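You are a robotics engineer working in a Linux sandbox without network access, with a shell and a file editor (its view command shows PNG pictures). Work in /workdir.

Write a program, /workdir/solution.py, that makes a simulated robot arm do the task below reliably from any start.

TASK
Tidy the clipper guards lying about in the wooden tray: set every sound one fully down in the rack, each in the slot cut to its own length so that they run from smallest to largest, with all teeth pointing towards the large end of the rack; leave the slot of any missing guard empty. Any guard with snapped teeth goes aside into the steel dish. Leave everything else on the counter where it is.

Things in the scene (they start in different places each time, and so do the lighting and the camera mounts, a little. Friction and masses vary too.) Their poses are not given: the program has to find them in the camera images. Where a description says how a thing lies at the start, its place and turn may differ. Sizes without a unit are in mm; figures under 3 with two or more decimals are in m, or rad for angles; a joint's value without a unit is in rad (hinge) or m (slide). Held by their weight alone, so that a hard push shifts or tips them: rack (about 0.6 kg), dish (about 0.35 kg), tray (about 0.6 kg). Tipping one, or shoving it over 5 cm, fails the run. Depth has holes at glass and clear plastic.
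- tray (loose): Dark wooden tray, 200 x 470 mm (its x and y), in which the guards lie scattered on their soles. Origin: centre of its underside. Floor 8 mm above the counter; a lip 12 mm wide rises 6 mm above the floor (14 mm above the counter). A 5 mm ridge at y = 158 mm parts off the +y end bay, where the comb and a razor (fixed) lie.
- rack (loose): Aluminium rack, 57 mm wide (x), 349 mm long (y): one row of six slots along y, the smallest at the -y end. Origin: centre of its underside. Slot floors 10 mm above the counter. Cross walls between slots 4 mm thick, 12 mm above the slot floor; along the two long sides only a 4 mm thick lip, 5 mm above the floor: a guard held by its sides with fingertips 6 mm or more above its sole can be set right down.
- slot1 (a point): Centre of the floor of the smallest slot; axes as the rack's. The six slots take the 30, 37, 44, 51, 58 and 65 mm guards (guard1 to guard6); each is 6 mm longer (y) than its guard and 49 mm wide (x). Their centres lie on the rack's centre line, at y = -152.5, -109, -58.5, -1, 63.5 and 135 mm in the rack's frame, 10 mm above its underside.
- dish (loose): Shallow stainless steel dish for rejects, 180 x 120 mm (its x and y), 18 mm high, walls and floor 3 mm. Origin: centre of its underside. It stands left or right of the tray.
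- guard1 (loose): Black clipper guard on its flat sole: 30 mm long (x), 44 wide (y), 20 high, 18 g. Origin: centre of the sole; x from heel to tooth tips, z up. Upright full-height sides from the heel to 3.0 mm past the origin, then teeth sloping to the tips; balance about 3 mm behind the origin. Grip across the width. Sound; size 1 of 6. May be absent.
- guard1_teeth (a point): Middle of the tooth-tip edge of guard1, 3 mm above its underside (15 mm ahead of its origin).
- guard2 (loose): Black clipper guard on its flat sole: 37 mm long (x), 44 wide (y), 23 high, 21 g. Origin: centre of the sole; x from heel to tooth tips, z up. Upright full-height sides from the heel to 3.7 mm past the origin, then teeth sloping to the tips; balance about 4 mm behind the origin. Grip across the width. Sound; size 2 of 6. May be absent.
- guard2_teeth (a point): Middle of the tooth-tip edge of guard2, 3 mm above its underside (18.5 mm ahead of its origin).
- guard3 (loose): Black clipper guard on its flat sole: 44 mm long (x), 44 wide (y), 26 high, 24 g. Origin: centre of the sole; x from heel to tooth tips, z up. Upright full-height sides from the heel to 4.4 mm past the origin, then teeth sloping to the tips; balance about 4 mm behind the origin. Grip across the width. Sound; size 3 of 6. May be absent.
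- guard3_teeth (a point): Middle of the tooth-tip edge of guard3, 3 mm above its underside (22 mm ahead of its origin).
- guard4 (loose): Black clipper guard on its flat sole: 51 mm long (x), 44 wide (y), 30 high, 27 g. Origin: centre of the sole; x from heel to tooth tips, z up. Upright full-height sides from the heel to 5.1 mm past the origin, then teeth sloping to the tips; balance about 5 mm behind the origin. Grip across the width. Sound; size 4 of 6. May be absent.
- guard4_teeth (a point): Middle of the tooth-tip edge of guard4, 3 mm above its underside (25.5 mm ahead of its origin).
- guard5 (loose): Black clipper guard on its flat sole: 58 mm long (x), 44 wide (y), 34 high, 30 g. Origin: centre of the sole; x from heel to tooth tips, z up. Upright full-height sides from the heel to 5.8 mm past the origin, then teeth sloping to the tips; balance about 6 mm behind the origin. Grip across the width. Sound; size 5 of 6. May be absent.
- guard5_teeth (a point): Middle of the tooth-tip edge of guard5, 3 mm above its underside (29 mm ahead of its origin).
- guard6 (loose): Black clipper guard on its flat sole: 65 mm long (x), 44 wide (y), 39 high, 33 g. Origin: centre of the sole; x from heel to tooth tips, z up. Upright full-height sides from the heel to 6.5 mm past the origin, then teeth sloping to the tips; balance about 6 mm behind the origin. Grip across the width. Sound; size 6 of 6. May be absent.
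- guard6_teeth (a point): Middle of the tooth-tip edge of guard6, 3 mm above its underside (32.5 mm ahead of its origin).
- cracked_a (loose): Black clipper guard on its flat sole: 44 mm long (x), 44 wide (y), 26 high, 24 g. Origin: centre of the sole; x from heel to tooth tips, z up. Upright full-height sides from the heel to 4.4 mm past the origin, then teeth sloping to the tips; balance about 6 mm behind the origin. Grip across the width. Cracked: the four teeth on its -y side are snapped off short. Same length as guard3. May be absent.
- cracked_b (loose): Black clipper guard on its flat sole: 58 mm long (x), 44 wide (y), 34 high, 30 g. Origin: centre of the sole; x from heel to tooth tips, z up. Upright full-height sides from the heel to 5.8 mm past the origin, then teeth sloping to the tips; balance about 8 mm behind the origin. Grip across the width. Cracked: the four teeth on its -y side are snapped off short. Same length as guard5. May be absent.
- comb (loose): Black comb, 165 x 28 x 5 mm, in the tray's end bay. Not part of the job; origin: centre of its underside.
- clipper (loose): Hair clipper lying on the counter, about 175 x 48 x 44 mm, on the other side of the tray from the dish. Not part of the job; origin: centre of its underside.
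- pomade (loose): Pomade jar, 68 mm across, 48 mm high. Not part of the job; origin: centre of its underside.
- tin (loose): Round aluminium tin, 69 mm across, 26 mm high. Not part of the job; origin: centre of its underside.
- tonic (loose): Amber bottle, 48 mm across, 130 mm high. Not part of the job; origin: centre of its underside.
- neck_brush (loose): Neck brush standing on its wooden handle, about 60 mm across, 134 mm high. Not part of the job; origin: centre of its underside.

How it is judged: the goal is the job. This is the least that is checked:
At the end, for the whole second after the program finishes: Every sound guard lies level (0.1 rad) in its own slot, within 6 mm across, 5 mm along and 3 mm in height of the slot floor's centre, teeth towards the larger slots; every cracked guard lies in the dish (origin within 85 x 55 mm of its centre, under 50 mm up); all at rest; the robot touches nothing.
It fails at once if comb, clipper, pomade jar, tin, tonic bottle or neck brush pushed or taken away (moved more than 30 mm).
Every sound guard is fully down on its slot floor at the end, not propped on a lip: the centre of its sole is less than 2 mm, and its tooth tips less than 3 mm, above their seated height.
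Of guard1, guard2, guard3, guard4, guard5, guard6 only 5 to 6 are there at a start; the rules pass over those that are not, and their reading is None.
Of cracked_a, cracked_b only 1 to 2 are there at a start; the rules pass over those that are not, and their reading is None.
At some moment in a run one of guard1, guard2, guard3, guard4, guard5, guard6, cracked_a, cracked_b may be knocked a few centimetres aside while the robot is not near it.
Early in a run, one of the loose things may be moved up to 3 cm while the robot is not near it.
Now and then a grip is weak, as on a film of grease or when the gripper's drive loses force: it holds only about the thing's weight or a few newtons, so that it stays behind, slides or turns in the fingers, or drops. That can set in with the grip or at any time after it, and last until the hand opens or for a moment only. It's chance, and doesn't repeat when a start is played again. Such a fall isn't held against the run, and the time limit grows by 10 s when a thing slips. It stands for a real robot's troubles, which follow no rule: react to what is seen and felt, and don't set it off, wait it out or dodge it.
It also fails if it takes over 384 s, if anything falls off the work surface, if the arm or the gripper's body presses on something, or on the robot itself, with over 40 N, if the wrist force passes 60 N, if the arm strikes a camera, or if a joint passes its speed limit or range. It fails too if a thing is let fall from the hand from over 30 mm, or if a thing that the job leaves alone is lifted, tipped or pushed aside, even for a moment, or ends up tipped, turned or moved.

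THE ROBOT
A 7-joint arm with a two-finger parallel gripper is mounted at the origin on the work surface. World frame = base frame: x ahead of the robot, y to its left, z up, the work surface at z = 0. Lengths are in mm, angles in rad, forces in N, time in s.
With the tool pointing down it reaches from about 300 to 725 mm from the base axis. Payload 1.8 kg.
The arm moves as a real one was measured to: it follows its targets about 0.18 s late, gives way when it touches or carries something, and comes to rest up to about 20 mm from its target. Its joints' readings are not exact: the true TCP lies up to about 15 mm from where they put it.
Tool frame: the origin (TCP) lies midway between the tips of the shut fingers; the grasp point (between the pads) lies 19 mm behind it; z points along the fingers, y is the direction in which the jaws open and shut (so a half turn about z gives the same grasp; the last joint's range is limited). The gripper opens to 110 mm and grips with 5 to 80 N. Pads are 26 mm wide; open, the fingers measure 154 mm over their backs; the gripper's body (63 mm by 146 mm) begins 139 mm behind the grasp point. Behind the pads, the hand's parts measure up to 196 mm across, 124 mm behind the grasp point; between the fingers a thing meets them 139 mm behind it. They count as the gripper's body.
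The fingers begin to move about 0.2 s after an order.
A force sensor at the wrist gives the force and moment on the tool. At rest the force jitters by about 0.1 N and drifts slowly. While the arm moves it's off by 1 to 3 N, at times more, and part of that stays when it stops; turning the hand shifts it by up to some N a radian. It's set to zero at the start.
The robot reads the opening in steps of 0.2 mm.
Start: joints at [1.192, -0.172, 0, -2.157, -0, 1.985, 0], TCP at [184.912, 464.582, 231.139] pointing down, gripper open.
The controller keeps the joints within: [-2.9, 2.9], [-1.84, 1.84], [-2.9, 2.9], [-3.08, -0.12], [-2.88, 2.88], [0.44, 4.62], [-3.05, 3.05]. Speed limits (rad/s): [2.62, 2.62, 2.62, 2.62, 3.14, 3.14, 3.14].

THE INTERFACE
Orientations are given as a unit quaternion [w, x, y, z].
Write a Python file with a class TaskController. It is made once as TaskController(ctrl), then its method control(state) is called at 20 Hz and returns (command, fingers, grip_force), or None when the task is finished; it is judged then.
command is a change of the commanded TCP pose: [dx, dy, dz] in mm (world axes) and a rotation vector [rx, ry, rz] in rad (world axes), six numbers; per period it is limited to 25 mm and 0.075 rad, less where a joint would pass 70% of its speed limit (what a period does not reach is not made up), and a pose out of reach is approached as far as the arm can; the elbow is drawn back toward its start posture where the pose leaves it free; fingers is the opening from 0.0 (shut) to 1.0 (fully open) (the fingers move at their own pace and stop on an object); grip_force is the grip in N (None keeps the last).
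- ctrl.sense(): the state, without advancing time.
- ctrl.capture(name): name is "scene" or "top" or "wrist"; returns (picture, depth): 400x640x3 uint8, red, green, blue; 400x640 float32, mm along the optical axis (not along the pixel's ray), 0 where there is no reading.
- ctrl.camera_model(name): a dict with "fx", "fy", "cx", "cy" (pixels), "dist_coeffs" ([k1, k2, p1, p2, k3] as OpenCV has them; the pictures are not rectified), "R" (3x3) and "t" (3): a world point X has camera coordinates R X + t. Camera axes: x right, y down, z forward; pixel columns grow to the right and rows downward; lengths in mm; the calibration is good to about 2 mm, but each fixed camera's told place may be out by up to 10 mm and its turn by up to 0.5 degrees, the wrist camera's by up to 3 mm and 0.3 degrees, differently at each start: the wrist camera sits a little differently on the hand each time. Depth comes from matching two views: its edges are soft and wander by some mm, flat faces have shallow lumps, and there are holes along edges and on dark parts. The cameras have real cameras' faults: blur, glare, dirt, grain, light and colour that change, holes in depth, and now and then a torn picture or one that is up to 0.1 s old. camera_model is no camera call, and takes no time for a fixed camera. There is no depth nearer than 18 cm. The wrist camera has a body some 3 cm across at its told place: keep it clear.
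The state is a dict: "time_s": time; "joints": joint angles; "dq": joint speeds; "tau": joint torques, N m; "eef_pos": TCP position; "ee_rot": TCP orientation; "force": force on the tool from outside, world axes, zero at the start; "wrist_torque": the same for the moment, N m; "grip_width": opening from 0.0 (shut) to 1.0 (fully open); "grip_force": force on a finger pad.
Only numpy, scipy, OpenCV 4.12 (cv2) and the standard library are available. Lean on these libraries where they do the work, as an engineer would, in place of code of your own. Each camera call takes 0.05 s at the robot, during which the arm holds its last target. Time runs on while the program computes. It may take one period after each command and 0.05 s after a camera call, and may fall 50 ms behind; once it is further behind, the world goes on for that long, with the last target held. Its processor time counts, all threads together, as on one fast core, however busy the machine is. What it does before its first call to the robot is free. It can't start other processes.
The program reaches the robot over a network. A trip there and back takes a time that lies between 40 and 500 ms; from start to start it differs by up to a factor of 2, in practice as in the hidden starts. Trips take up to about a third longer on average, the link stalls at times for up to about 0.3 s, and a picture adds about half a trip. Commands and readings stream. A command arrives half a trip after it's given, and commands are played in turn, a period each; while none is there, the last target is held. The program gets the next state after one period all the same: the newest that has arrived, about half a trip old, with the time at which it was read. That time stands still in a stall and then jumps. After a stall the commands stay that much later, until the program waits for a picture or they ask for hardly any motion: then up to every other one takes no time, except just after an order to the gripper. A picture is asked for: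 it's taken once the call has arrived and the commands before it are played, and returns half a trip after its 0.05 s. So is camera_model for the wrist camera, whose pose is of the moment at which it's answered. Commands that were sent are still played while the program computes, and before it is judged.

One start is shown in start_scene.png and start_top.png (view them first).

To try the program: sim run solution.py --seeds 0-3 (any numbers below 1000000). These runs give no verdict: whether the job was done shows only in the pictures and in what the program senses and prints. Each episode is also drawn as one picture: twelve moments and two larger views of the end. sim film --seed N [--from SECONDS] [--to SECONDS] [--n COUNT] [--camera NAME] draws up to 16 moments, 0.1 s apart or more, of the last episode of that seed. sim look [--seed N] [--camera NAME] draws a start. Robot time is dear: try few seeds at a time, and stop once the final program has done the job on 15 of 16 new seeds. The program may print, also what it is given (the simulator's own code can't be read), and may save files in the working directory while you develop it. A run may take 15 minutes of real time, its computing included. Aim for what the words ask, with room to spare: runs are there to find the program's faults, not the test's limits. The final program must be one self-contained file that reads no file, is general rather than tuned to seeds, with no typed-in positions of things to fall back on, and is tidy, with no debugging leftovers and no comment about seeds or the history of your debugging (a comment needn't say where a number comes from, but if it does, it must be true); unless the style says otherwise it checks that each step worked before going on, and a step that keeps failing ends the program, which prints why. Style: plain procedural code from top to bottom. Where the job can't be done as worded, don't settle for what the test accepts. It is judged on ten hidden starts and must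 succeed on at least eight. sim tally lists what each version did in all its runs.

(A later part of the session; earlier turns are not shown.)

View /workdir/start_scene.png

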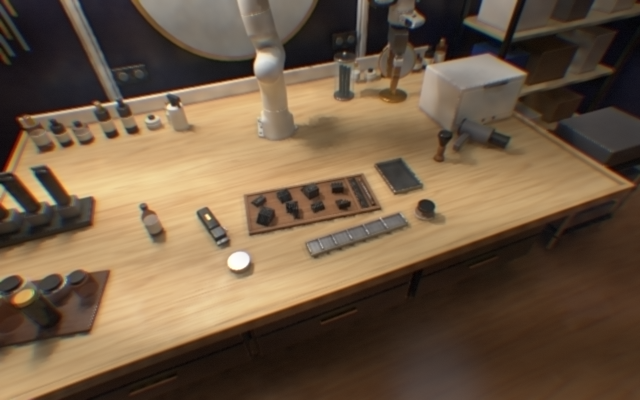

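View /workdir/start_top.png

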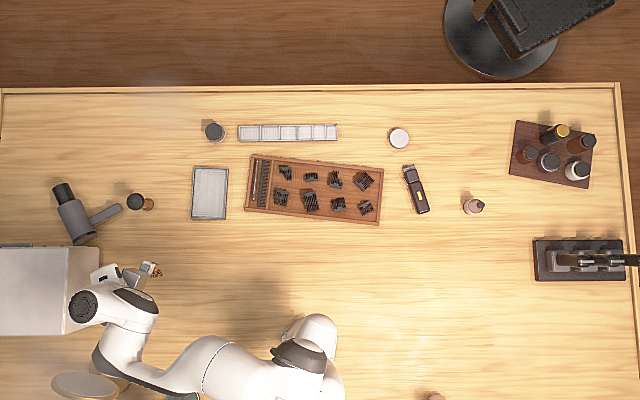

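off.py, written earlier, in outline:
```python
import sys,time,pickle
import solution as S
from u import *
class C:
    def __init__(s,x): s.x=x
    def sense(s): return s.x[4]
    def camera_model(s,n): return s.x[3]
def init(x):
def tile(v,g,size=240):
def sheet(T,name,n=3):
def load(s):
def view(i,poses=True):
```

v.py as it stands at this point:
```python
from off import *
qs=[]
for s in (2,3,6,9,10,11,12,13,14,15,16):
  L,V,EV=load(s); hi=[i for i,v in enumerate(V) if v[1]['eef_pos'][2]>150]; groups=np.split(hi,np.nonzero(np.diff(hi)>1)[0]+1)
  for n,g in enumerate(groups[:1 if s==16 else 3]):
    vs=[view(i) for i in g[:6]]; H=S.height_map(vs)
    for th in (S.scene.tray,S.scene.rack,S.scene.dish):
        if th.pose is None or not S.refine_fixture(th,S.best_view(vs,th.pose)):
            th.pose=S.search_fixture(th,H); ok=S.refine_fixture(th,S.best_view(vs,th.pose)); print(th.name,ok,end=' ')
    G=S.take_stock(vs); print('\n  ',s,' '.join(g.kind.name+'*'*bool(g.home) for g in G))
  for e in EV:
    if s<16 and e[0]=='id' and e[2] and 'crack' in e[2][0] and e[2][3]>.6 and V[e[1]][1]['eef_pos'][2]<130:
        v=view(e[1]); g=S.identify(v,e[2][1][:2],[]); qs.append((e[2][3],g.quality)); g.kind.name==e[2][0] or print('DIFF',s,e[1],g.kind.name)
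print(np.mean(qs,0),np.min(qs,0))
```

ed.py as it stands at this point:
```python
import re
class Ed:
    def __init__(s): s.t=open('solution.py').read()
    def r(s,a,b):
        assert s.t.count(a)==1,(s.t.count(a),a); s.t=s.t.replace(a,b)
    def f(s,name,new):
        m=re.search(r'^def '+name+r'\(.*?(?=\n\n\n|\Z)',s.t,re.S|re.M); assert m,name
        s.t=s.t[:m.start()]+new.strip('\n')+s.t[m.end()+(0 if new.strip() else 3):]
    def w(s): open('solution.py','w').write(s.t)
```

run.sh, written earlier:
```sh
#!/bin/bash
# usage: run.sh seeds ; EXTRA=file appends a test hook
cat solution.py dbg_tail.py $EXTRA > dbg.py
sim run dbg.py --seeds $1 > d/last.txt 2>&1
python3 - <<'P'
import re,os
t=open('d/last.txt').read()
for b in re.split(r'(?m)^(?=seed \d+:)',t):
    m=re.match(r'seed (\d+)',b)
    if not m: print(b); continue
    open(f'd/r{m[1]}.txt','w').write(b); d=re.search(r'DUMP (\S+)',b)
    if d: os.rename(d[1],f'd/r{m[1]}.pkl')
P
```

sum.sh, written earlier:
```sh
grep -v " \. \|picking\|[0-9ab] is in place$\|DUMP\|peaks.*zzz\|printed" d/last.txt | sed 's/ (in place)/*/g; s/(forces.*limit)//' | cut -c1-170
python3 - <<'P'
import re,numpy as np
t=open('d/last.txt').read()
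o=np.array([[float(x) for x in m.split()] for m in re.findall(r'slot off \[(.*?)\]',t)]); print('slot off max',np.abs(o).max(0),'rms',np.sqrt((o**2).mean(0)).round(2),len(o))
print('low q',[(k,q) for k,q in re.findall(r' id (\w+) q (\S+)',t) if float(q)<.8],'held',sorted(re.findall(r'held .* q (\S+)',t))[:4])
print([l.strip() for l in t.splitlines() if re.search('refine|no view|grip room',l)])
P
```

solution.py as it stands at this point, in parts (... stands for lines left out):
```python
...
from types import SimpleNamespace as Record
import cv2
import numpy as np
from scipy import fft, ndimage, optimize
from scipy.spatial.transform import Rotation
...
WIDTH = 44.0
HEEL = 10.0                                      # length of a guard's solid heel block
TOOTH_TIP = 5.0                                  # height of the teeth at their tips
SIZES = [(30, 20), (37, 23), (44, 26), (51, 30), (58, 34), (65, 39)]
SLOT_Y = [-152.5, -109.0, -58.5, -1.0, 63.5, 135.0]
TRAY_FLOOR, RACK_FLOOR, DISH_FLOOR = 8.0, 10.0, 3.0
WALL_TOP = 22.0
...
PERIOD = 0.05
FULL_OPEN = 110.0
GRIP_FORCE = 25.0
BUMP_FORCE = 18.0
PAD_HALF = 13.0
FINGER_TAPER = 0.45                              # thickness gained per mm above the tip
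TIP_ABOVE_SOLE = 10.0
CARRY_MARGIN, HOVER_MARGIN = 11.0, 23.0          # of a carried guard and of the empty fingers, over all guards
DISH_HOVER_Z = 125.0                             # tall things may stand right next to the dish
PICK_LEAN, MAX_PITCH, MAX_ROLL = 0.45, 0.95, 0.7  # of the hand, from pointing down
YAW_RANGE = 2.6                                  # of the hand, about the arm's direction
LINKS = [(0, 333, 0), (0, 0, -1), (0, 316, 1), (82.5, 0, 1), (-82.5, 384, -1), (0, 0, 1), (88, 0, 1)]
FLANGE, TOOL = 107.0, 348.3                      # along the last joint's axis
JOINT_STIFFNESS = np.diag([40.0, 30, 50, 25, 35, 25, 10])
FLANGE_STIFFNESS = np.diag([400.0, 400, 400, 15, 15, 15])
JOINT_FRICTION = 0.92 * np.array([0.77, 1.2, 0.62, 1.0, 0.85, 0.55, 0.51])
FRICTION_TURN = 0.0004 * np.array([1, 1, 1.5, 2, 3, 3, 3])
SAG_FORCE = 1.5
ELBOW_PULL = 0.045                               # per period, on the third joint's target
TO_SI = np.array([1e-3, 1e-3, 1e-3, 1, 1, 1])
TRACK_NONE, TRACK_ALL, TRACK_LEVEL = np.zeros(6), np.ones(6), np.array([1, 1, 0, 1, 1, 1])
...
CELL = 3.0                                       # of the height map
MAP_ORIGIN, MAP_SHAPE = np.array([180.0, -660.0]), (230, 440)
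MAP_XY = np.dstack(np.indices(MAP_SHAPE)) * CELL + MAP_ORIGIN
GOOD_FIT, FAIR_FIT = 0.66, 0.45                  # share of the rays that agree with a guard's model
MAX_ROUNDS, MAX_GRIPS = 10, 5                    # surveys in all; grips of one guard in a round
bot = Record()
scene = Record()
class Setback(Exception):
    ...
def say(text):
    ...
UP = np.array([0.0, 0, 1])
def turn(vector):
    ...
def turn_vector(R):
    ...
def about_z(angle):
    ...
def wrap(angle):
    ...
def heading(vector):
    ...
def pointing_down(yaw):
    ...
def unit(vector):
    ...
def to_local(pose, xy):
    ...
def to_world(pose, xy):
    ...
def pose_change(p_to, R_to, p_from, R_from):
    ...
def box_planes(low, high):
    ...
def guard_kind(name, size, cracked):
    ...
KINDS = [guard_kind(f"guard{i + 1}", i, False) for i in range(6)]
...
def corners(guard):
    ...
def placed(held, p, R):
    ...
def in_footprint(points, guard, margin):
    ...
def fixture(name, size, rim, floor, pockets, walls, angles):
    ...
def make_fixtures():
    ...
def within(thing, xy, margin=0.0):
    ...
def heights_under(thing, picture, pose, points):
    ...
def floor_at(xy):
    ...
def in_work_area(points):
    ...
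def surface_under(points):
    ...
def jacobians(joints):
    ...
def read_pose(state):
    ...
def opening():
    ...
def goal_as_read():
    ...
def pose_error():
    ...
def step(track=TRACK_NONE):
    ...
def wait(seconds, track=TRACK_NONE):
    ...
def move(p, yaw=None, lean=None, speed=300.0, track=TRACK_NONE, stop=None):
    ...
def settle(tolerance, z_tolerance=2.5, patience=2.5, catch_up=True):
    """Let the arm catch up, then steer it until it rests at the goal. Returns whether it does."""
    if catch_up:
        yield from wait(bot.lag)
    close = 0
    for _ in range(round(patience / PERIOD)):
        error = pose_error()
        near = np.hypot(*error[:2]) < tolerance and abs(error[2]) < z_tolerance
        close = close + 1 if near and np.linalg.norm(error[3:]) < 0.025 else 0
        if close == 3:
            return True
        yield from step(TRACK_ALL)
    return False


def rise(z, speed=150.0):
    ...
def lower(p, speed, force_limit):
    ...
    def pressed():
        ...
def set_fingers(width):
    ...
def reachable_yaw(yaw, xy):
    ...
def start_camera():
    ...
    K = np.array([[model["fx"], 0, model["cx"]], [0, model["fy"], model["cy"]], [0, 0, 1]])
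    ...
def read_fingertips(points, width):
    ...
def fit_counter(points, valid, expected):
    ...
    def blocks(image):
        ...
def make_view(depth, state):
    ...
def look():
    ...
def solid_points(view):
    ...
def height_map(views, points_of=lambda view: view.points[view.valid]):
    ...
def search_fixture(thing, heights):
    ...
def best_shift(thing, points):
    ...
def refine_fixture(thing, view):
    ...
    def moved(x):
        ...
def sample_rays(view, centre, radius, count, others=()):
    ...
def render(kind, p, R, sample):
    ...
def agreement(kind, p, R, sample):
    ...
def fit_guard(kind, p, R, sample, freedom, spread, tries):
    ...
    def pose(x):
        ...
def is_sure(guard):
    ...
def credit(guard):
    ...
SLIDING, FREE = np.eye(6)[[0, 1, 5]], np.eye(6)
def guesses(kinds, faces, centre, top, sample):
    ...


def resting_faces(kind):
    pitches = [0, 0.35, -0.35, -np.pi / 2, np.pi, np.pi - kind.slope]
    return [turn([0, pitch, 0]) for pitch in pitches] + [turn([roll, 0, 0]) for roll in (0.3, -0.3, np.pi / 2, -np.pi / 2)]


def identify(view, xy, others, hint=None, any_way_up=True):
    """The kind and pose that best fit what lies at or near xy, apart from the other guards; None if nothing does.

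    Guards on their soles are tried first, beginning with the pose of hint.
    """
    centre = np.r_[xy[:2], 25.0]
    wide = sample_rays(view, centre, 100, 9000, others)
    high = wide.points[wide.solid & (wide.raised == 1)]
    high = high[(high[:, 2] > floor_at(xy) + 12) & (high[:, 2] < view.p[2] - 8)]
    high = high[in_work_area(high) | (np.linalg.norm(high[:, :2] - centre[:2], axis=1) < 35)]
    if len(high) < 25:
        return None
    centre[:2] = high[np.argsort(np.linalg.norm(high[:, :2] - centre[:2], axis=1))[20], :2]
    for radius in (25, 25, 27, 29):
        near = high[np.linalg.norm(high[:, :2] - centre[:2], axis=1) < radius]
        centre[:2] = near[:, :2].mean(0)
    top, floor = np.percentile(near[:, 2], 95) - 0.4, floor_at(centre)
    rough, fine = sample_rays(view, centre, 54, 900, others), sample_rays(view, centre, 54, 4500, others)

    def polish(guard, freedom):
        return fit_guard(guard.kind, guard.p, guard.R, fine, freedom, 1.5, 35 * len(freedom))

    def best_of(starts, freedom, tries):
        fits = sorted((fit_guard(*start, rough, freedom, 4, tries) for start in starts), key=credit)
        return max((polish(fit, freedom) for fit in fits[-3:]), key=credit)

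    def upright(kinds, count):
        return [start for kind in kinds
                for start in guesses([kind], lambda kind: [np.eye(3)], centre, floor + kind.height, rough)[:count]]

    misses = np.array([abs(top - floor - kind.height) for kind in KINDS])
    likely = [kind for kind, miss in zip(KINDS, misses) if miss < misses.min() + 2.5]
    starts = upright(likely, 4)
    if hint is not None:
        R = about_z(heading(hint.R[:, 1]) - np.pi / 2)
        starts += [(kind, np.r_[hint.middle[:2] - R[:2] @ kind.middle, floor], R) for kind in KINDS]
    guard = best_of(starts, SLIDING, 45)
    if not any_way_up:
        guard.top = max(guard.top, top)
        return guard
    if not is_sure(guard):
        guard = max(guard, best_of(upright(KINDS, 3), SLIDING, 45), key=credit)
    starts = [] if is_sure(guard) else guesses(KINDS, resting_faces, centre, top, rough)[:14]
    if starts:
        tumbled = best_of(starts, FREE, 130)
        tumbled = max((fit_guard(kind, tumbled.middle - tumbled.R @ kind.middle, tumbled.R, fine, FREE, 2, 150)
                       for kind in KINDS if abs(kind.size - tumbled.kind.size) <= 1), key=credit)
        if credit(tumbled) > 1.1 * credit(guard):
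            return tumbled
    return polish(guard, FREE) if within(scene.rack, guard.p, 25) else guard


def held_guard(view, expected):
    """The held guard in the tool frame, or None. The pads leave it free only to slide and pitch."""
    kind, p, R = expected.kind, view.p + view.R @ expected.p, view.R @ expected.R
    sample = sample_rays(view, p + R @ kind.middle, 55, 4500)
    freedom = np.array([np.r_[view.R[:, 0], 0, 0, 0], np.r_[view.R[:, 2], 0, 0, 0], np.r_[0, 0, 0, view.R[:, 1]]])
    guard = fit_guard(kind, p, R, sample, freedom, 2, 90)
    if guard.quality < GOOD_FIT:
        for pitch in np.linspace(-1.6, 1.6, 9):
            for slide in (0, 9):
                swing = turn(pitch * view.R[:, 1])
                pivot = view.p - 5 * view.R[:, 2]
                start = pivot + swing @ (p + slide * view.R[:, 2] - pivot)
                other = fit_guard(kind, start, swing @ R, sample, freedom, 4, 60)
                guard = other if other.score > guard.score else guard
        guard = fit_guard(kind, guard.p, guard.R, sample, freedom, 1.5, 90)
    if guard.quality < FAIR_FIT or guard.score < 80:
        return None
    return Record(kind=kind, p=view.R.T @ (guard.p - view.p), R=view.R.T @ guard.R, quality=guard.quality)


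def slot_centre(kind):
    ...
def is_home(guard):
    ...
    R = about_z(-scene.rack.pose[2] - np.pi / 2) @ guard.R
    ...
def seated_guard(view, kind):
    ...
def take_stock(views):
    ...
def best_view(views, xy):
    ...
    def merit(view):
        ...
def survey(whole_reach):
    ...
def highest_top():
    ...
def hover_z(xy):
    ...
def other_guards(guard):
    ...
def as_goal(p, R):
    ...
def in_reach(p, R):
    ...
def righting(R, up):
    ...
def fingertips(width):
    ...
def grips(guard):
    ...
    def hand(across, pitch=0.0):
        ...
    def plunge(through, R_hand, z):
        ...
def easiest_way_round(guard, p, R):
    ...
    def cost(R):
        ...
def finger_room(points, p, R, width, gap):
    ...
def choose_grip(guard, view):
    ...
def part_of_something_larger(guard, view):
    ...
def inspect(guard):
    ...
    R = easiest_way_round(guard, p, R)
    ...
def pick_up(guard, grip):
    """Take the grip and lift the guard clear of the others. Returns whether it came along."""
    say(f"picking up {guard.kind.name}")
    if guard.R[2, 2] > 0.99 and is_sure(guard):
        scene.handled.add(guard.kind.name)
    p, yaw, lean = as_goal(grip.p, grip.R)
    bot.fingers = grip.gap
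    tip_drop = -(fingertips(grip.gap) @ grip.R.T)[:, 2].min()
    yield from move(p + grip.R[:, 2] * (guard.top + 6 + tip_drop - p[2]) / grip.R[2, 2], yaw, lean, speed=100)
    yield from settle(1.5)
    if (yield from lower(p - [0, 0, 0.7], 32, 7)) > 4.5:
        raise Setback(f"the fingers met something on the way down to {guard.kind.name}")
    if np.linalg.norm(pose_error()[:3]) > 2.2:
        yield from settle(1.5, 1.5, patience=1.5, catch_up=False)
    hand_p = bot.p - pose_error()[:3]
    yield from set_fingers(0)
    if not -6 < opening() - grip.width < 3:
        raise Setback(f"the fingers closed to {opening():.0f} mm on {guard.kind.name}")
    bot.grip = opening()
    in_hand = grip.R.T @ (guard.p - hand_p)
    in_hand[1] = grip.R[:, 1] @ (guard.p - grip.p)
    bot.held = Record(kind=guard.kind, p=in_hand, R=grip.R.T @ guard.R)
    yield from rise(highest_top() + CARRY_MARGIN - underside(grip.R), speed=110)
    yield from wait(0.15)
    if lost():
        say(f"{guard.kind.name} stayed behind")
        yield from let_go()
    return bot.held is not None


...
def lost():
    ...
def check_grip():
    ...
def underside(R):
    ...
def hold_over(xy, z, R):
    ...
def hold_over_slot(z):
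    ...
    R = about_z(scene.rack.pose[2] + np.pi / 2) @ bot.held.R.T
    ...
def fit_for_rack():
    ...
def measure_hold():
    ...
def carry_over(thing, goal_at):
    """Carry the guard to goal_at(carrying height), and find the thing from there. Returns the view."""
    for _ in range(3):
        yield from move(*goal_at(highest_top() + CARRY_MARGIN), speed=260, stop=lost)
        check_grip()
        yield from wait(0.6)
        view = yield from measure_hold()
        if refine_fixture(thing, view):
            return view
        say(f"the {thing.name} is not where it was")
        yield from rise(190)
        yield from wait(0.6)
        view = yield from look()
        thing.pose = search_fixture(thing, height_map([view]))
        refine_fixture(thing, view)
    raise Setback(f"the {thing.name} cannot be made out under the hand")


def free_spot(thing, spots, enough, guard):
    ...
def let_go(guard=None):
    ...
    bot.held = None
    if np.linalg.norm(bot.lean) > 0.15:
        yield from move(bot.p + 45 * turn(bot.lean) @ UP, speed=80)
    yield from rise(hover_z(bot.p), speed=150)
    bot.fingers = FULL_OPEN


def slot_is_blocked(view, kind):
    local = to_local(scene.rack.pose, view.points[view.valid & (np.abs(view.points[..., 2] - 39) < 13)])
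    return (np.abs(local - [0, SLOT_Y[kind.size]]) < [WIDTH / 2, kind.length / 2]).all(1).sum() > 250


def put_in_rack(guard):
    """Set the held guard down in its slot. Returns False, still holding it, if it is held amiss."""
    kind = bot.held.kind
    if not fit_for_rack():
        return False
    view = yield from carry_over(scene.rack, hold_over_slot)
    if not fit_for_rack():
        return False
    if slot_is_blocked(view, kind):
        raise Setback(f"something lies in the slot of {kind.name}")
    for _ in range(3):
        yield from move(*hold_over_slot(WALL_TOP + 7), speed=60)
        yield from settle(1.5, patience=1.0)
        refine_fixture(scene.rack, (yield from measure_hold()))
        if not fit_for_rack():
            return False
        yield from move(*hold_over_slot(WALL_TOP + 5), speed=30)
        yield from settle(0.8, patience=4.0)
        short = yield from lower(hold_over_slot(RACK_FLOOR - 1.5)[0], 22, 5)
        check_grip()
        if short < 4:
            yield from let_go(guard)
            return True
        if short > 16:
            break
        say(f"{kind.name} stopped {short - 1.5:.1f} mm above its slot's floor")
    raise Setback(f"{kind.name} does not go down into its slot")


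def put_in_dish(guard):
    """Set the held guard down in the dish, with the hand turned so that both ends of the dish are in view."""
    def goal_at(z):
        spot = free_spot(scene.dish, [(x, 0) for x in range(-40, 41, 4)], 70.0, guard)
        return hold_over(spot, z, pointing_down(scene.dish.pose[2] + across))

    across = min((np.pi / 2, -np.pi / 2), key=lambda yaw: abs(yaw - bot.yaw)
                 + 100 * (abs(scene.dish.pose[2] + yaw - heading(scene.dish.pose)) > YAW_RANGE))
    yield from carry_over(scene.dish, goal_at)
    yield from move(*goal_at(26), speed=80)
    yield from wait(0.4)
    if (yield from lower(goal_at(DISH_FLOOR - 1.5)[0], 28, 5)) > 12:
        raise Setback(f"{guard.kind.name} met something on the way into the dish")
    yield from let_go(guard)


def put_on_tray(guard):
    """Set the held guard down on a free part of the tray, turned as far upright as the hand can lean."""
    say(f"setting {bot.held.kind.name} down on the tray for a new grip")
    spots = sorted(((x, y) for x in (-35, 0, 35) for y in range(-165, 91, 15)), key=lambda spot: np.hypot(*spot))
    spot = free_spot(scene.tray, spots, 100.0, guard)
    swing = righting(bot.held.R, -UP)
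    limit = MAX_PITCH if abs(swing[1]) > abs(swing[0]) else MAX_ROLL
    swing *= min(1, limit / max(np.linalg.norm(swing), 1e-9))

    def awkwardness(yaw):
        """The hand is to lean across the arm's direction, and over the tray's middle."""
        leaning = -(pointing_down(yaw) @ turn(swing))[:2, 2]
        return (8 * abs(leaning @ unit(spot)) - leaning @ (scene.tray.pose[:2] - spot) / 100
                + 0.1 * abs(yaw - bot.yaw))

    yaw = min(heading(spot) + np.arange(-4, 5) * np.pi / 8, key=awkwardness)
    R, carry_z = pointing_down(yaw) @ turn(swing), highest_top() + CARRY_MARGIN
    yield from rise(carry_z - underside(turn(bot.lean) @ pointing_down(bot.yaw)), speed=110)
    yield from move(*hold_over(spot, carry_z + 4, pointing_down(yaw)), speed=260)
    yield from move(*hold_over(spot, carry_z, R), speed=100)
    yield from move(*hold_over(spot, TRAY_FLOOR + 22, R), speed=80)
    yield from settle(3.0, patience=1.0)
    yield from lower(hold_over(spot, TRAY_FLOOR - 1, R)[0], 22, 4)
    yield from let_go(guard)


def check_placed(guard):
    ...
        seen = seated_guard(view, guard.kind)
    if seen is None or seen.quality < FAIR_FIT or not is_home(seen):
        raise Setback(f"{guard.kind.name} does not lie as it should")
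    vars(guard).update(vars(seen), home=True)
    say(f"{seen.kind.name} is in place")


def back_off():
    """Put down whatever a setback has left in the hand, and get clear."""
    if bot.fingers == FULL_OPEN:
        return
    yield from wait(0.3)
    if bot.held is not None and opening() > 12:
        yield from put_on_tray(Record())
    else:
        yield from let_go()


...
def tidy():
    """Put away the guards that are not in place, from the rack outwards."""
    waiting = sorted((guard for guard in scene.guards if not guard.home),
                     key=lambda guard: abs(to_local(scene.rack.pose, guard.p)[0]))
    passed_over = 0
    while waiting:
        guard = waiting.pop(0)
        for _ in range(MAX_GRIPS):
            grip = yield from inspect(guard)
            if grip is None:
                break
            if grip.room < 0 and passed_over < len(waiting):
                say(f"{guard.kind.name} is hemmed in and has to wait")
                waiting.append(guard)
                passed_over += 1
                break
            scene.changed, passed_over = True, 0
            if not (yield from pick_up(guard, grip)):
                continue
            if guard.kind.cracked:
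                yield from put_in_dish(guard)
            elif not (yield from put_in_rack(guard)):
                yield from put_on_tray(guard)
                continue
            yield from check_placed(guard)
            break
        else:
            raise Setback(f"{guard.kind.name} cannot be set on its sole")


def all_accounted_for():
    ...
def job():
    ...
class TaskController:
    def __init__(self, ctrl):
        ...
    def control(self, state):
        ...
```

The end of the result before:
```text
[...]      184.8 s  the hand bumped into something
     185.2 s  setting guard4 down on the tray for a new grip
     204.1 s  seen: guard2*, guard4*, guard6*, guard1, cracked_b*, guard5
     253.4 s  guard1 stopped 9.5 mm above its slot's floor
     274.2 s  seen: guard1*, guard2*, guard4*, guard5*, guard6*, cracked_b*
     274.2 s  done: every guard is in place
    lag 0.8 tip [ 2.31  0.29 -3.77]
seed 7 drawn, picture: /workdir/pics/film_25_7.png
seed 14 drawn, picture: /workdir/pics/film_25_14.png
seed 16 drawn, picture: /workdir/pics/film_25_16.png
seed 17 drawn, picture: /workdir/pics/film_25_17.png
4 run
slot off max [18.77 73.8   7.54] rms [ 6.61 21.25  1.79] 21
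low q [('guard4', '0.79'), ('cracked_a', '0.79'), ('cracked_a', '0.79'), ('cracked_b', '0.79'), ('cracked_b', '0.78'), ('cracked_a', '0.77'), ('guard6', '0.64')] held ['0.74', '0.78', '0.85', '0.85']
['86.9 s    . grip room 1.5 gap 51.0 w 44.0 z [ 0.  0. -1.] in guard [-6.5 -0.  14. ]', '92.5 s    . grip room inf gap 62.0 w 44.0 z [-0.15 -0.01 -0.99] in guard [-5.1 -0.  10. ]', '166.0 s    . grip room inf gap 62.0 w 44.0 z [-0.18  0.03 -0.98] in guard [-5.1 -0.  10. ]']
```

```bash
cd /workdir; sed -n '/93.8 s  seen/,/147.5 s/p' d/r14.txt | cut -c1-140; echo; sed -n '/161.3 s  seen/,/214/p;/picking up guard1/,/guard1 is in/p' d/r17.txt | cut -c1-150; sim film --seed 14 --from 100 --to 130 --n 12 --camera wrist
```

```text
      93.8 s  seen: guard3 (in place), guard4 (in place), guard2, guard1, cracked_a, guard6
      99.7 s    . v22 id guard6 q 0.84 [654.91 197.36  21.65] up [ 0.01 -1.    0.  ]
      99.7 s  picking up guard6
     105.0 s    . lower short 0.1 maxlat [1.38 0.38] end [-0.6  -0.01 -0.13] rot [-0.03 -0.1   0.04] dF [-0.2   0.09  0.17]
     107.1 s  setting guard6 down on the tray for a new grip
     114.1 s    . lower short 0.6 maxlat [2.34 1.11] end [ 0.43  0.52 -0.61] rot [ 0.05  0.12 -0.26] dF [ 0.05 -0.37  0.15]
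     118.2 s    . v23 id guard6 q 0.82 [560.08 -49.68  29.94] up [-0.02 -1.   -0.01]
     120.8 s    . v24 id guard6 q 0.83 [560.3  -48.27  29.63] up [-0.   -1.    0.02]
     120.8 s  picking up guard6
     125.0 s    . lower short 1.0 maxlat [0.48 1.78] end [-0.22  0.51 -1.04] rot [ 0.53 -0.02 -0.38] dF [-0.08 -0.2  -0.06]
     127.0 s  setting guard6 down on the tray for a new grip
     133.2 s    . lower short 2.3 maxlat [2.38 1.48] end [-1.04 -0.52 -2.33] rot [-0.44  0.14  0.53] dF [ 0.    0.   -0.11]
     137.5 s    . v25 id guard6 q 0.84 [559.96 -47.82  29.91] up [-0.02 -1.   -0.  ]
     140.3 s    . v26 id guard6 q 0.85 [560.82 -47.46  29.72] up [-0.01 -1.    0.  ]
     140.3 s  picking up guard6
     145.3 s    . lower short 2.0 maxlat [1.61 0.74] end [ 0.5   0.47 -2.01] rot [ 0.34 -0.11 -0.08] dF [ 0.04  0.06 -0.23]
     147.5 s  setting guard6 down on the tray for a new grip

     161.3 s  seen: guard2 (in place), guard4 (in place), guard6 (in place), guard1, cracked_b (in place), guard6
     166.0 s    . v34 id guard4 q 0.95 slot off [-17.98  63.48   7.54] rot [ 0.19 -0.03 -0.04]
     166.0 s    . grip room inf gap 62.0 w 44.0 z [-0.18  0.03 -0.98] in guard [-5.1 -0.  10. ]
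     166.0 s  picking up guard4
     171.6 s    . lower short 0.4 maxlat [2.45 1.59] end [ 1.35 -1.47 -0.43] rot [-0.2   0.34  0.21] dF [ 0.17 -0.08  0.4 ]
     175.3 s    . v35 held [ 2.53 -0.   10.38] up [ 0.02  0.   -1.  ] q 0.95 exp [ 3.67 -0.    9.45] w 41.6
     178.7 s    . v36 held [ 3.15 -0.   10.41] up [ 0.01  0.   -1.  ] q 0.94 exp [ 2.53 -0.   10.38] w 41.6
     184.8 s  the hand bumped into something
     185.2 s  setting guard4 down on the tray for a new grip
     191.3 s    . lower short 3.0 maxlat [1.35 4.47] end [-1.51  0.22 -1.  ] rot [ 0.43 -0.07 -0.19] dF [-1.13 -0.04  4.16]
     204.1 s  seen: guard2 (in place), guard4 (in place), guard6 (in place), guard1, cracked_b (in place), guard5
     208.5 s    . v42 id guard5 q 0.91 [483.66  -1.17   8.  ] up [0. 0. 1.]
     208.5 s  picking up guard5
     214.8 s    . lower short -3.6 maxlat [0.33 0.2 ] end [0.05 0.16 3.61] rot [ 0.07 -0.21 -0.12] dF [ 0.07 -0.14  0.1 ]
     233.7 s  picking up guard1
     238.7 s    . lower short 0.5 maxlat [0.91 0.3 ] end [ 0.38  0.22 -0.45] rot [ 0.21 -0.23  0.  ] dF [ 0.35 -0.11  0.06]
     243.8 s    . v47 held [ 0.24 -0.    9.6 ] up [-0.07 -0.   -1.  ] q 0.85 exp [ 1.8  -0.    9.75] w 39.8
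     247.3 s    . v48 held [ 0.   -0.    9.69] up [-0. -0. -1.] q 0.88 exp [ 0.24 -0.    9.6 ] w 39.8
     253.4 s    . lower short 11.0 maxlat [1.35 5.62] end [-1.45 -3.41 -1.  ] rot [-0.93  0.48 -0.96] dF [-0.02  0.21  5.24]
     253.4 s  guard1 stopped 9.5 mm above its slot's floor
     255.2 s    . v49 held [0.4  0.   9.97] up [-0.01 -0.   -1.  ] q 0.85 exp [ 0.   -0.    9.69] w 39.8
     259.9 s    . lower short 1.7 maxlat [1.23 1.21] end [-1.26 -0.63 -1.66] rot [-0.16  0.2  -0.13] dF [-0.04  0.29  0.9 ]
     262.5 s    . v50 id guard1 q 0.86 slot off [ 0.45  1.34 -0.64] rot [ 0.   -0.03 -0.  ]
     262.5 s  guard1 is in place
picture: /workdir/pics/part_1_14.png
```

View /workdir/pics/part_1_14.png

```bash
cd /workdir; export OMP_NUM_THREADS=1 OPENBLAS_NUM_THREADS=1; cat > v.py <<'E'
from off import *
L,V,EV=load(17); T=np.array([l[0]['time_s'] for l in L]); k=(T>240)&(T<262); E=np.array([l[3] for l in L])[k]; P=np.array([l[1] for l in L])[k]; Tr=np.array([l[4] for l in L])[k]
plot([('z',P[:,2]),('ex ey ez',np.clip(E[:,:3].T,-6,6)),('rot',np.clip(E[:,3:].T,-.02,.02)),('trim',Tr[:,:3].T),('dq135',np.clip(np.array([l[0]['dq'] for l in L])[k][:,[0,2,4]].T,-.1,.1)),('F',np.array([l[0]['force'] for l in L])[k].T),('dt',np.diff(T[k]))],'m.png',h=130)
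print(L[np.nonzero(k)[0][200]][0]['joints'])
v=view(34); S.refine_fixture(S.scene.rack,v); T=[]
for e in EV:
    if e[1]==34: n,p,R,q=e[2]
for kind in S.KINDS[2:6]:
    sm=S.sample_rays(v,p+[0,0,15],54,4500); g=S.fit_guard(kind,p-R@[0,0,kind.height-30],R,sm,S.FREE,2,300); print(kind.name,g.score,g.quality,S.credit(g)); T.append(tile(v,g))
sheet(T,'m2.png',2)
E
python3 v.py; grep -h "held" d/r17.txt | cut -c1-130 | tail -8
```

View /workdir/m.png

View /workdir/m2.png

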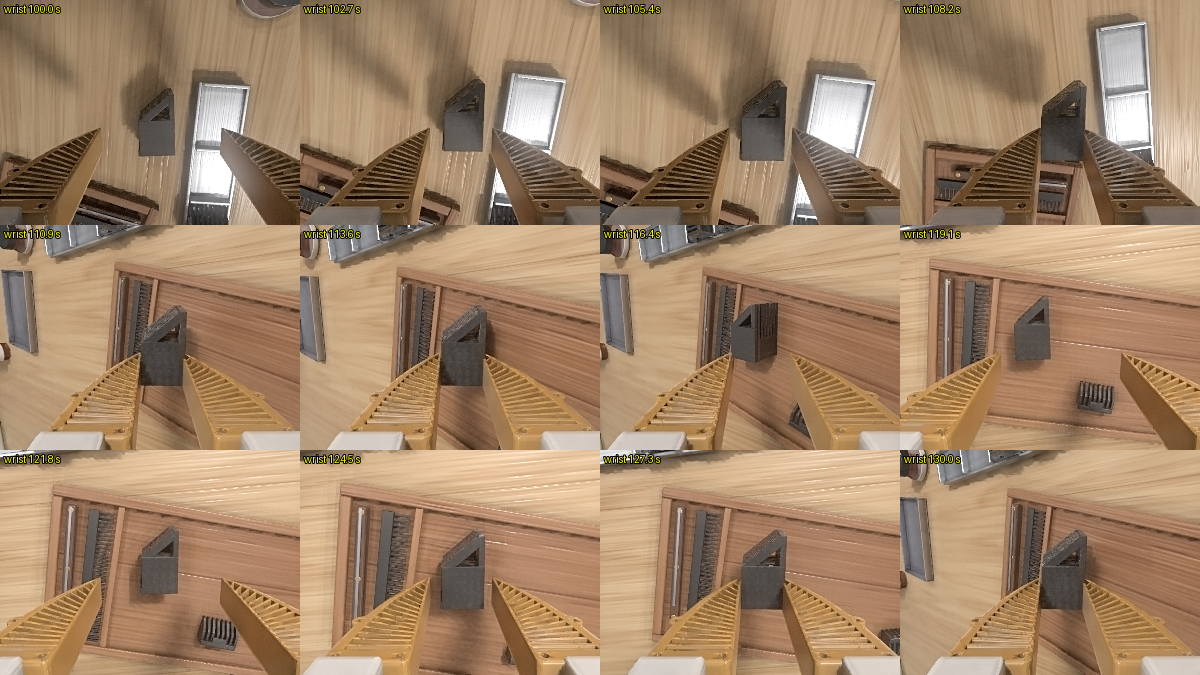

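```text
[-0.131  0.633 -0.011 -1.541 -0.029  2.196 -1.712]
guard3 1065.2628173828125 0.945219891200366 639.1576904296875
guard4 1221.768310546875 0.948577880859375 1221.768310546875
guard5 1319.3115234375 0.9155527574167245 1319.3115234375
guard6 1210.841796875 0.7649032197567909 726.505078125
     126.9 s    . v25 held [15.78 -0.   10.64] up [ 0.  0. -1.] q 0.78 exp [15.01 -0.   10.41] w 42.1
     175.3 s    . v35 held [ 2.53 -0.   10.38] up [ 0.02  0.   -1.  ] q 0.95 exp [ 3.67 -0.    9.45] w 41.6
     178.7 s    . v36 held [ 3.15 -0.   10.41] up [ 0.01  0.   -1.  ] q 0.94 exp [ 2.53 -0.   10.38] w 41.6
     221.0 s    . v43 held [ 5.94 -0.    9.55] up [-0.01 -0.   -1.  ] q 0.90 exp [ 5.54 -0.    8.24] w 42.1
     224.0 s    . v44 held [ 6.3  -0.    9.91] up [ 0. -0. -1.] q 0.91 exp [ 5.94 -0.    9.55] w 42.1
     243.8 s    . v47 held [ 0.24 -0.    9.6 ] up [-0.07 -0.   -1.  ] q 0.85 exp [ 1.8  -0.    9.75] w 39.8
     247.3 s    . v48 held [ 0.   -0.    9.69] up [-0. -0. -1.] q 0.88 exp [ 0.24 -0.    9.6 ] w 39.8
     255.2 s    . v49 held [0.4  0.   9.97] up [-0.01 -0.   -1.  ] q 0.85 exp [ 0.   -0.    9.69] w 39.8
```

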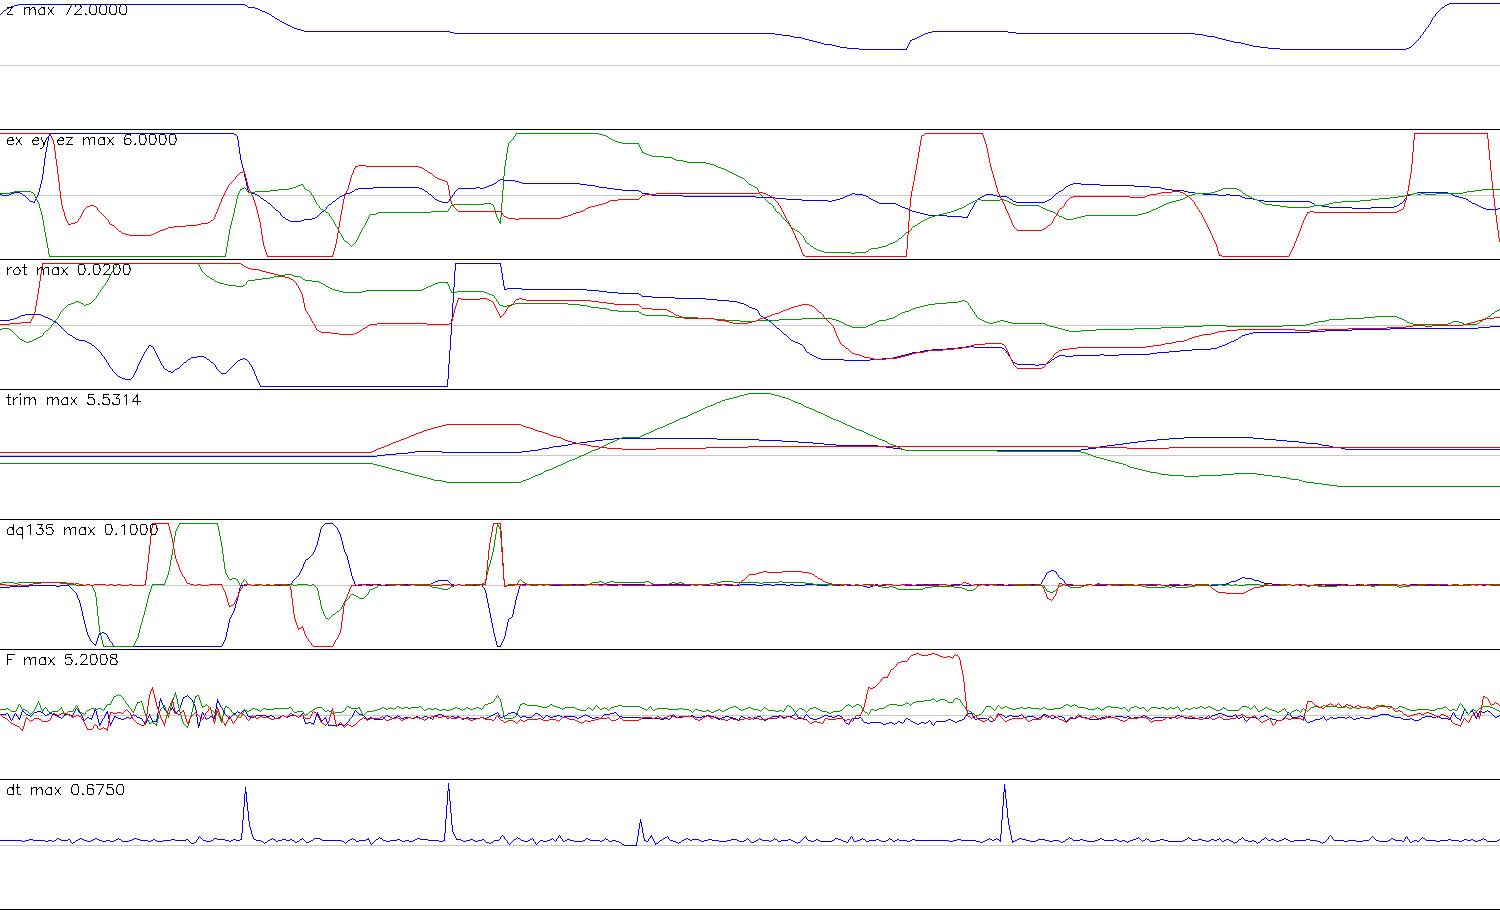

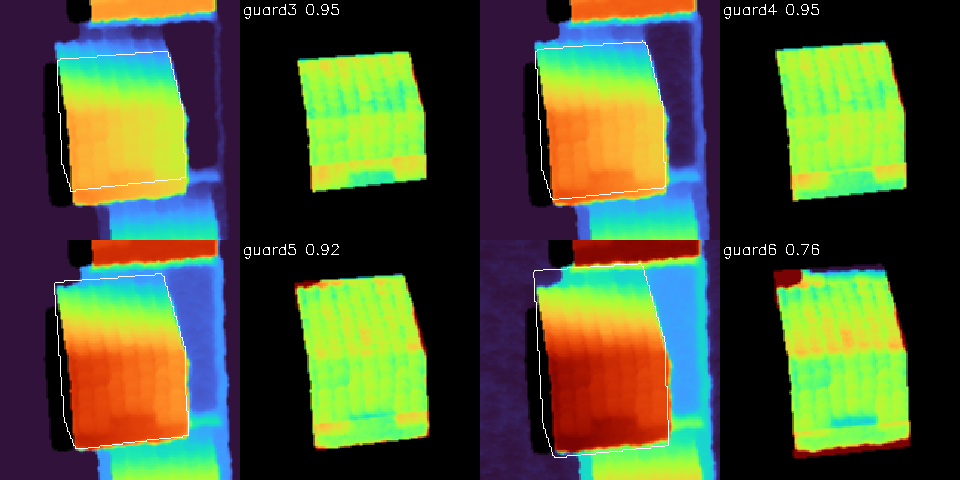

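```bash
cd /workdir; python3 - <<'E'
from ed import Ed
e=Ed()
e.r("PICK_LEAN, MAX_PITCH, MAX_ROLL = 0.45, 0.95, 0.7  # of the hand, from pointing down","PICK_LEAN, PUT_LEAN = 0.45, 0.95                 # the most that the hand leans from pointing down")
e.r("""    limit = MAX_PITCH if abs(swing[1]) > abs(swing[0]) else MAX_ROLL
    swing *= min(1, limit / max(np.linalg.norm(swing), 1e-9))
""","""    swing = unit(swing) * min(np.linalg.norm(swing), PUT_LEAN)
""")
e.r("""        tumbled = max((fit_guard(kind, tumbled.middle - tumbled.R @ kind.middle, tumbled.R, fine, FREE, 2, 150)
""","""        tumbled = max((fit_guard(kind, with_same_top(kind, tumbled), tumbled.R, fine, FREE, 2, 180)
""")
e.r('''def identify(''','''def with_same_top(kind, guard):
    """The place at which a guard of another kind, turned alike, has the same middle and top."""
    return np.r_[guard.middle[:2] - guard.R[:2] @ kind.middle, guard.top - (kind.corners @ guard.R[2]).max()]


def identify(''')
e.r("""    close = 0
    for _ in range(round(patience / PERIOD)):
        error = pose_error()
        near = np.hypot(*error[:2]) < tolerance and abs(error[2]) < z_tolerance
        close = close + 1 if near and np.linalg.norm(error[3:]) < 0.025 else 0
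        if close == 3:
            return True
        yield from step(TRACK_ALL)
    return False""","""    errors = []
    for _ in range(round(patience / PERIOD)):
        errors.append(pose_error())
        error, drift = errors[-1], np.ptp(errors[-6:], axis=0)
        near = np.hypot(*error[:2]) < tolerance and abs(error[2]) < z_tolerance and np.linalg.norm(error[3:]) < 0.025
        if near and len(errors) >= 6 and np.hypot(*drift[:2]) < 0.6 * tolerance:
            return
        yield from step(TRACK_ALL)""")
e.r("until it rests at the goal. Returns whether it does.","until it rests at the goal or patience runs out.")
e.r("settle(0.8, patience=4.0)","settle(0.8, patience=5.0)")
e.r("""    if guard.quality < FAIR_FIT or guard.score < 80:
""","""    if np.linalg.norm(turn_vector(guard.R @ R.T)) < 2.5 / kind.length:
        # So small a pitch is within the noise, and does no harm.
        guard = fit_guard(kind, guard.middle - R @ kind.middle, R, sample, freedom[:2], 1, 40)
    if guard.quality < FAIR_FIT or guard.score < 80:
""")
e.f("slot_is_blocked",'''
def slot_is_blocked(guard):
    """Whether another guard lies in or over this one's slot."""
    spots = to_world(scene.rack.pose, [(x, SLOT_Y[guard.kind.size] + y * guard.kind.length)
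                                       for x in (-18, 0, 18) for y in (-0.35, 0, 0.35)])
    return any(in_footprint(spots, other, 0).any() for other in other_guards(guard))
''')
e.r("""    view = yield from carry_over(scene.rack, hold_over_slot)
    if not fit_for_rack():
        return False
    if slot_is_blocked(view, kind):
        raise Setback(f"something lies in the slot of {kind.name}")
""","""    if slot_is_blocked(guard):
        raise Setback(f"another guard lies in the slot of {kind.name}")
    yield from carry_over(scene.rack, hold_over_slot)
    if not fit_for_rack():
        return False
""")
e.r("and find the thing from there. Returns the view.","and find the thing from there.")
e.r("""        if refine_fixture(thing, view):
            return view
""","""        if refine_fixture(thing, view):
            return
""")
e.r("""    if guard.R[2, 2] > 0.99 and is_sure(guard):
        scene.handled.add(guard.kind.name)
""","")
e.r("""            if not (yield from pick_up(guard, grip)):
                continue
            if guard.kind.cracked:
                yield from put_in_dish(guard)
            elif not (yield from put_in_rack(guard)):
                yield from put_on_tray(guard)
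                continue
            yield from check_placed(guard)
            break
""","""            # Size and damage are only trusted when the guard is seen flat on its sole.
            trusted = guard.R[2, 2] > 0.995 and abs(guard.p[2] - floor_at(guard.p)) < 2 and guard.quality > GOOD_FIT
            if trusted:
                scene.handled.add(guard.kind.name)
            if not (yield from pick_up(guard, grip)):
                continue
            if trusted and (yield from (put_in_dish if guard.kind.cracked else put_in_rack)(guard)):
                yield from check_placed(guard)
                break
            yield from put_on_tray(guard)
""")
e.r("""into the dish")
    yield from let_go(guard)""","""into the dish")
    yield from let_go(guard)
    return True""")
e.r('''def back_off():
    """Put down whatever a setback has left in the hand, and get clear."""''','''def back_off():
    """Put down whatever a setback has left in the hand, and get clear."""''')
e.w()
E
EXTRA=drop_hook.py ./run.sh 14,17,18,19; bash sum.sh | cut -c1-700
```

```text

seed 14: ran (269.09 s, 12.07 s of it while the program computed)
  peaks : {'wrist_N': 2.86, 'joint_speed': 0.52}
      12.2 s  seen: guard2, guard1, cracked_a, guard6, guard3, guard4
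      73.5 s  TEST DROP 25 mm before the goal
      75.2 s  guard6 slipped out of the fingers
      92.6 s  seen: guard3*, guard4*, guard2, guard1, cracked_a, guard6
     106.4 s  setting guard6 down on the tray for a new grip
     173.4 s  TEST DROP 4 mm before the goal
     174.9 s  guard1 slipped out of the fingers
     190.0 s  seen: guard1*, guard3*, guard4*, guard6*, guard2, cracked_a*
     203.5 s  guard2 slipped out of the fingers
     218.9 s  seen: guard1*, guard3*, guard4*, guard6*, guard2, cracked_a*
     266.4 s  seen: guard1*, guard2*, guard3*, guard4*, guard6*, cracked_a*
     266.4 s  done: every guard is in place
    lag 0.8166 tip [-0.78  1.36 -2.05]
seed 17: ran (249.62 s, 11.51 s of it while the program computed)
  peaks : {'wrist_N': 5.55, 'joint_speed': 0.59}
      12.0 s  seen: guard1, guard5, cracked_b, guard4, guard6, guard1
      70.9 s  TEST DROP 4 mm before the goal
      72.3 s  guard4 slipped out of the fingers
      87.1 s  seen: guard2*, guard4*, guard6*, guard5, guard1, cracked_b
     144.8 s  TEST DROP 45 mm before the goal
     146.6 s  guard1 slipped out of the fingers
     159.1 s  seen: guard2*, guard4*, guard5*, guard6*, cracked_b*, guard2
     171.6 s  setting guard1 down on the tray for a new grip
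     193.2 s  setting guard1 down on the tray for a new grip
     211.4 s  guard1 stayed behind
     246.9 s  seen: guard1*, guard2*, guard4*, guard5*, guard6*, cracked_b*
     246.9 s  done: every guard is in place
    lag 0.8 tip [ 2.32  0.3  -4.08]
seed 18: ran (204.58 s, 13.66 s of it while the program computed)
  peaks : {'wrist_N': 2.33, 'joint_speed': 0.54}
      11.6 s  seen: guard6, guard2, cracked_b, guard1, guard4, guard4, guard5, cracked_a, guard1
      66.7 s  TEST DROP 25 mm before the goal
      68.4 s  cracked_a slipped out of the fingers
      77.9 s  seen: guard2*, guard5*, guard6, cracked_b, guard3, guard1, cracked_a*, guard4
     133.5 s  TEST DROP 45 mm before the goal
     135.2 s  cracked_b slipped out of the fingers
     147.7 s  seen: guard1*, guard2*, guard4*, guard5*, guard6, guard3, cracked_a*, cracked_b*
     201.3 s  seen: guard1*, guard2*, guard3*, guard4*, guard5*, guard6*, cracked_a*, cracked_b*
     201.3 s  done: every guard is in place
    lag 0.7000000000000001 tip [-1.28  1.02 -2.78]
seed 19: ran (247.86 s, 14.59 s of it while the program computed)
  peaks : {'wrist_N': 3.74, 'joint_speed': 0.49}
      11.5 s  seen: guard3, guard5, guard2, guard1, cracked_b, guard5, cracked_a, guard4
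      64.9 s  TEST DROP 25 mm before the goal
      66.5 s  cracked_a slipped out of the fingers
      80.7 s  seen: guard4*, guard6*, cracked_a*, guard3, cracked_b, guard5, guard2, guard1
     136.8 s  TEST DROP 4 mm before the goal
     138.0 s  guard5 slipped out of the fingers
     149.8 s  seen: guard1*, guard4*, guard6*, cracked_a*, cracked_b*, guard3, guard2, guard5
     161.3 s  setting guard4 down on the tray for a new grip
     244.8 s  seen: guard1*, guard2*, guard3*, guard4*, guard5*, guard6*, cracked_a*, cracked_b*
     244.8 s  done: every guard is in place
    lag 0.675 tip [ 0.05 -1.11 -1.01]
seed 14 drawn, picture: /workdir/pics/film_29_14.png
seed 17 drawn, picture: /workdir/pics/film_29_17.png
seed 18 drawn, picture: /workdir/pics/film_29_18.png
seed 19 drawn, picture: /workdir/pics/film_29_19.png
4 run
slot off max [21.28 65.36  6.73] rms [ 5.82 13.36  1.63] 24
low q [('guard6', '0.73'), ('cracked_a', '0.79'), ('guard1', '0.78'), ('cracked_a', '0.76')] held ['0.74', '0.77', '0.82', '0.84']
['98.5 s    . grip room 11.9 gap 62.0 w 44.0 z [-0.19 -0.01 -0.98] in guard [-6.5 -0.  10. ]', '163.9 s    . grip room 3.8 gap 56.0 w 44.0 z [ 0.42 -0.14 -0.9 ] in guard [-9.82  0.    7.  ]', '184.0 s    . grip room inf gap 62.0 w 44.0 z [-0.02 -0.43 -0.9 ] in guard [-0.03 -0.   10.2 ]', '59.9 s    . grip room 3.2 gap 51.0 w 44.0 z [ 0.  0. -1.] in guard [-8.5  0.  14. ]', '154.8 s    . grip room inf gap 62.0 w 44.0 z [ 0.11  0.05 -0.99] in guard [-5.1 -0.  10. ]']
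```

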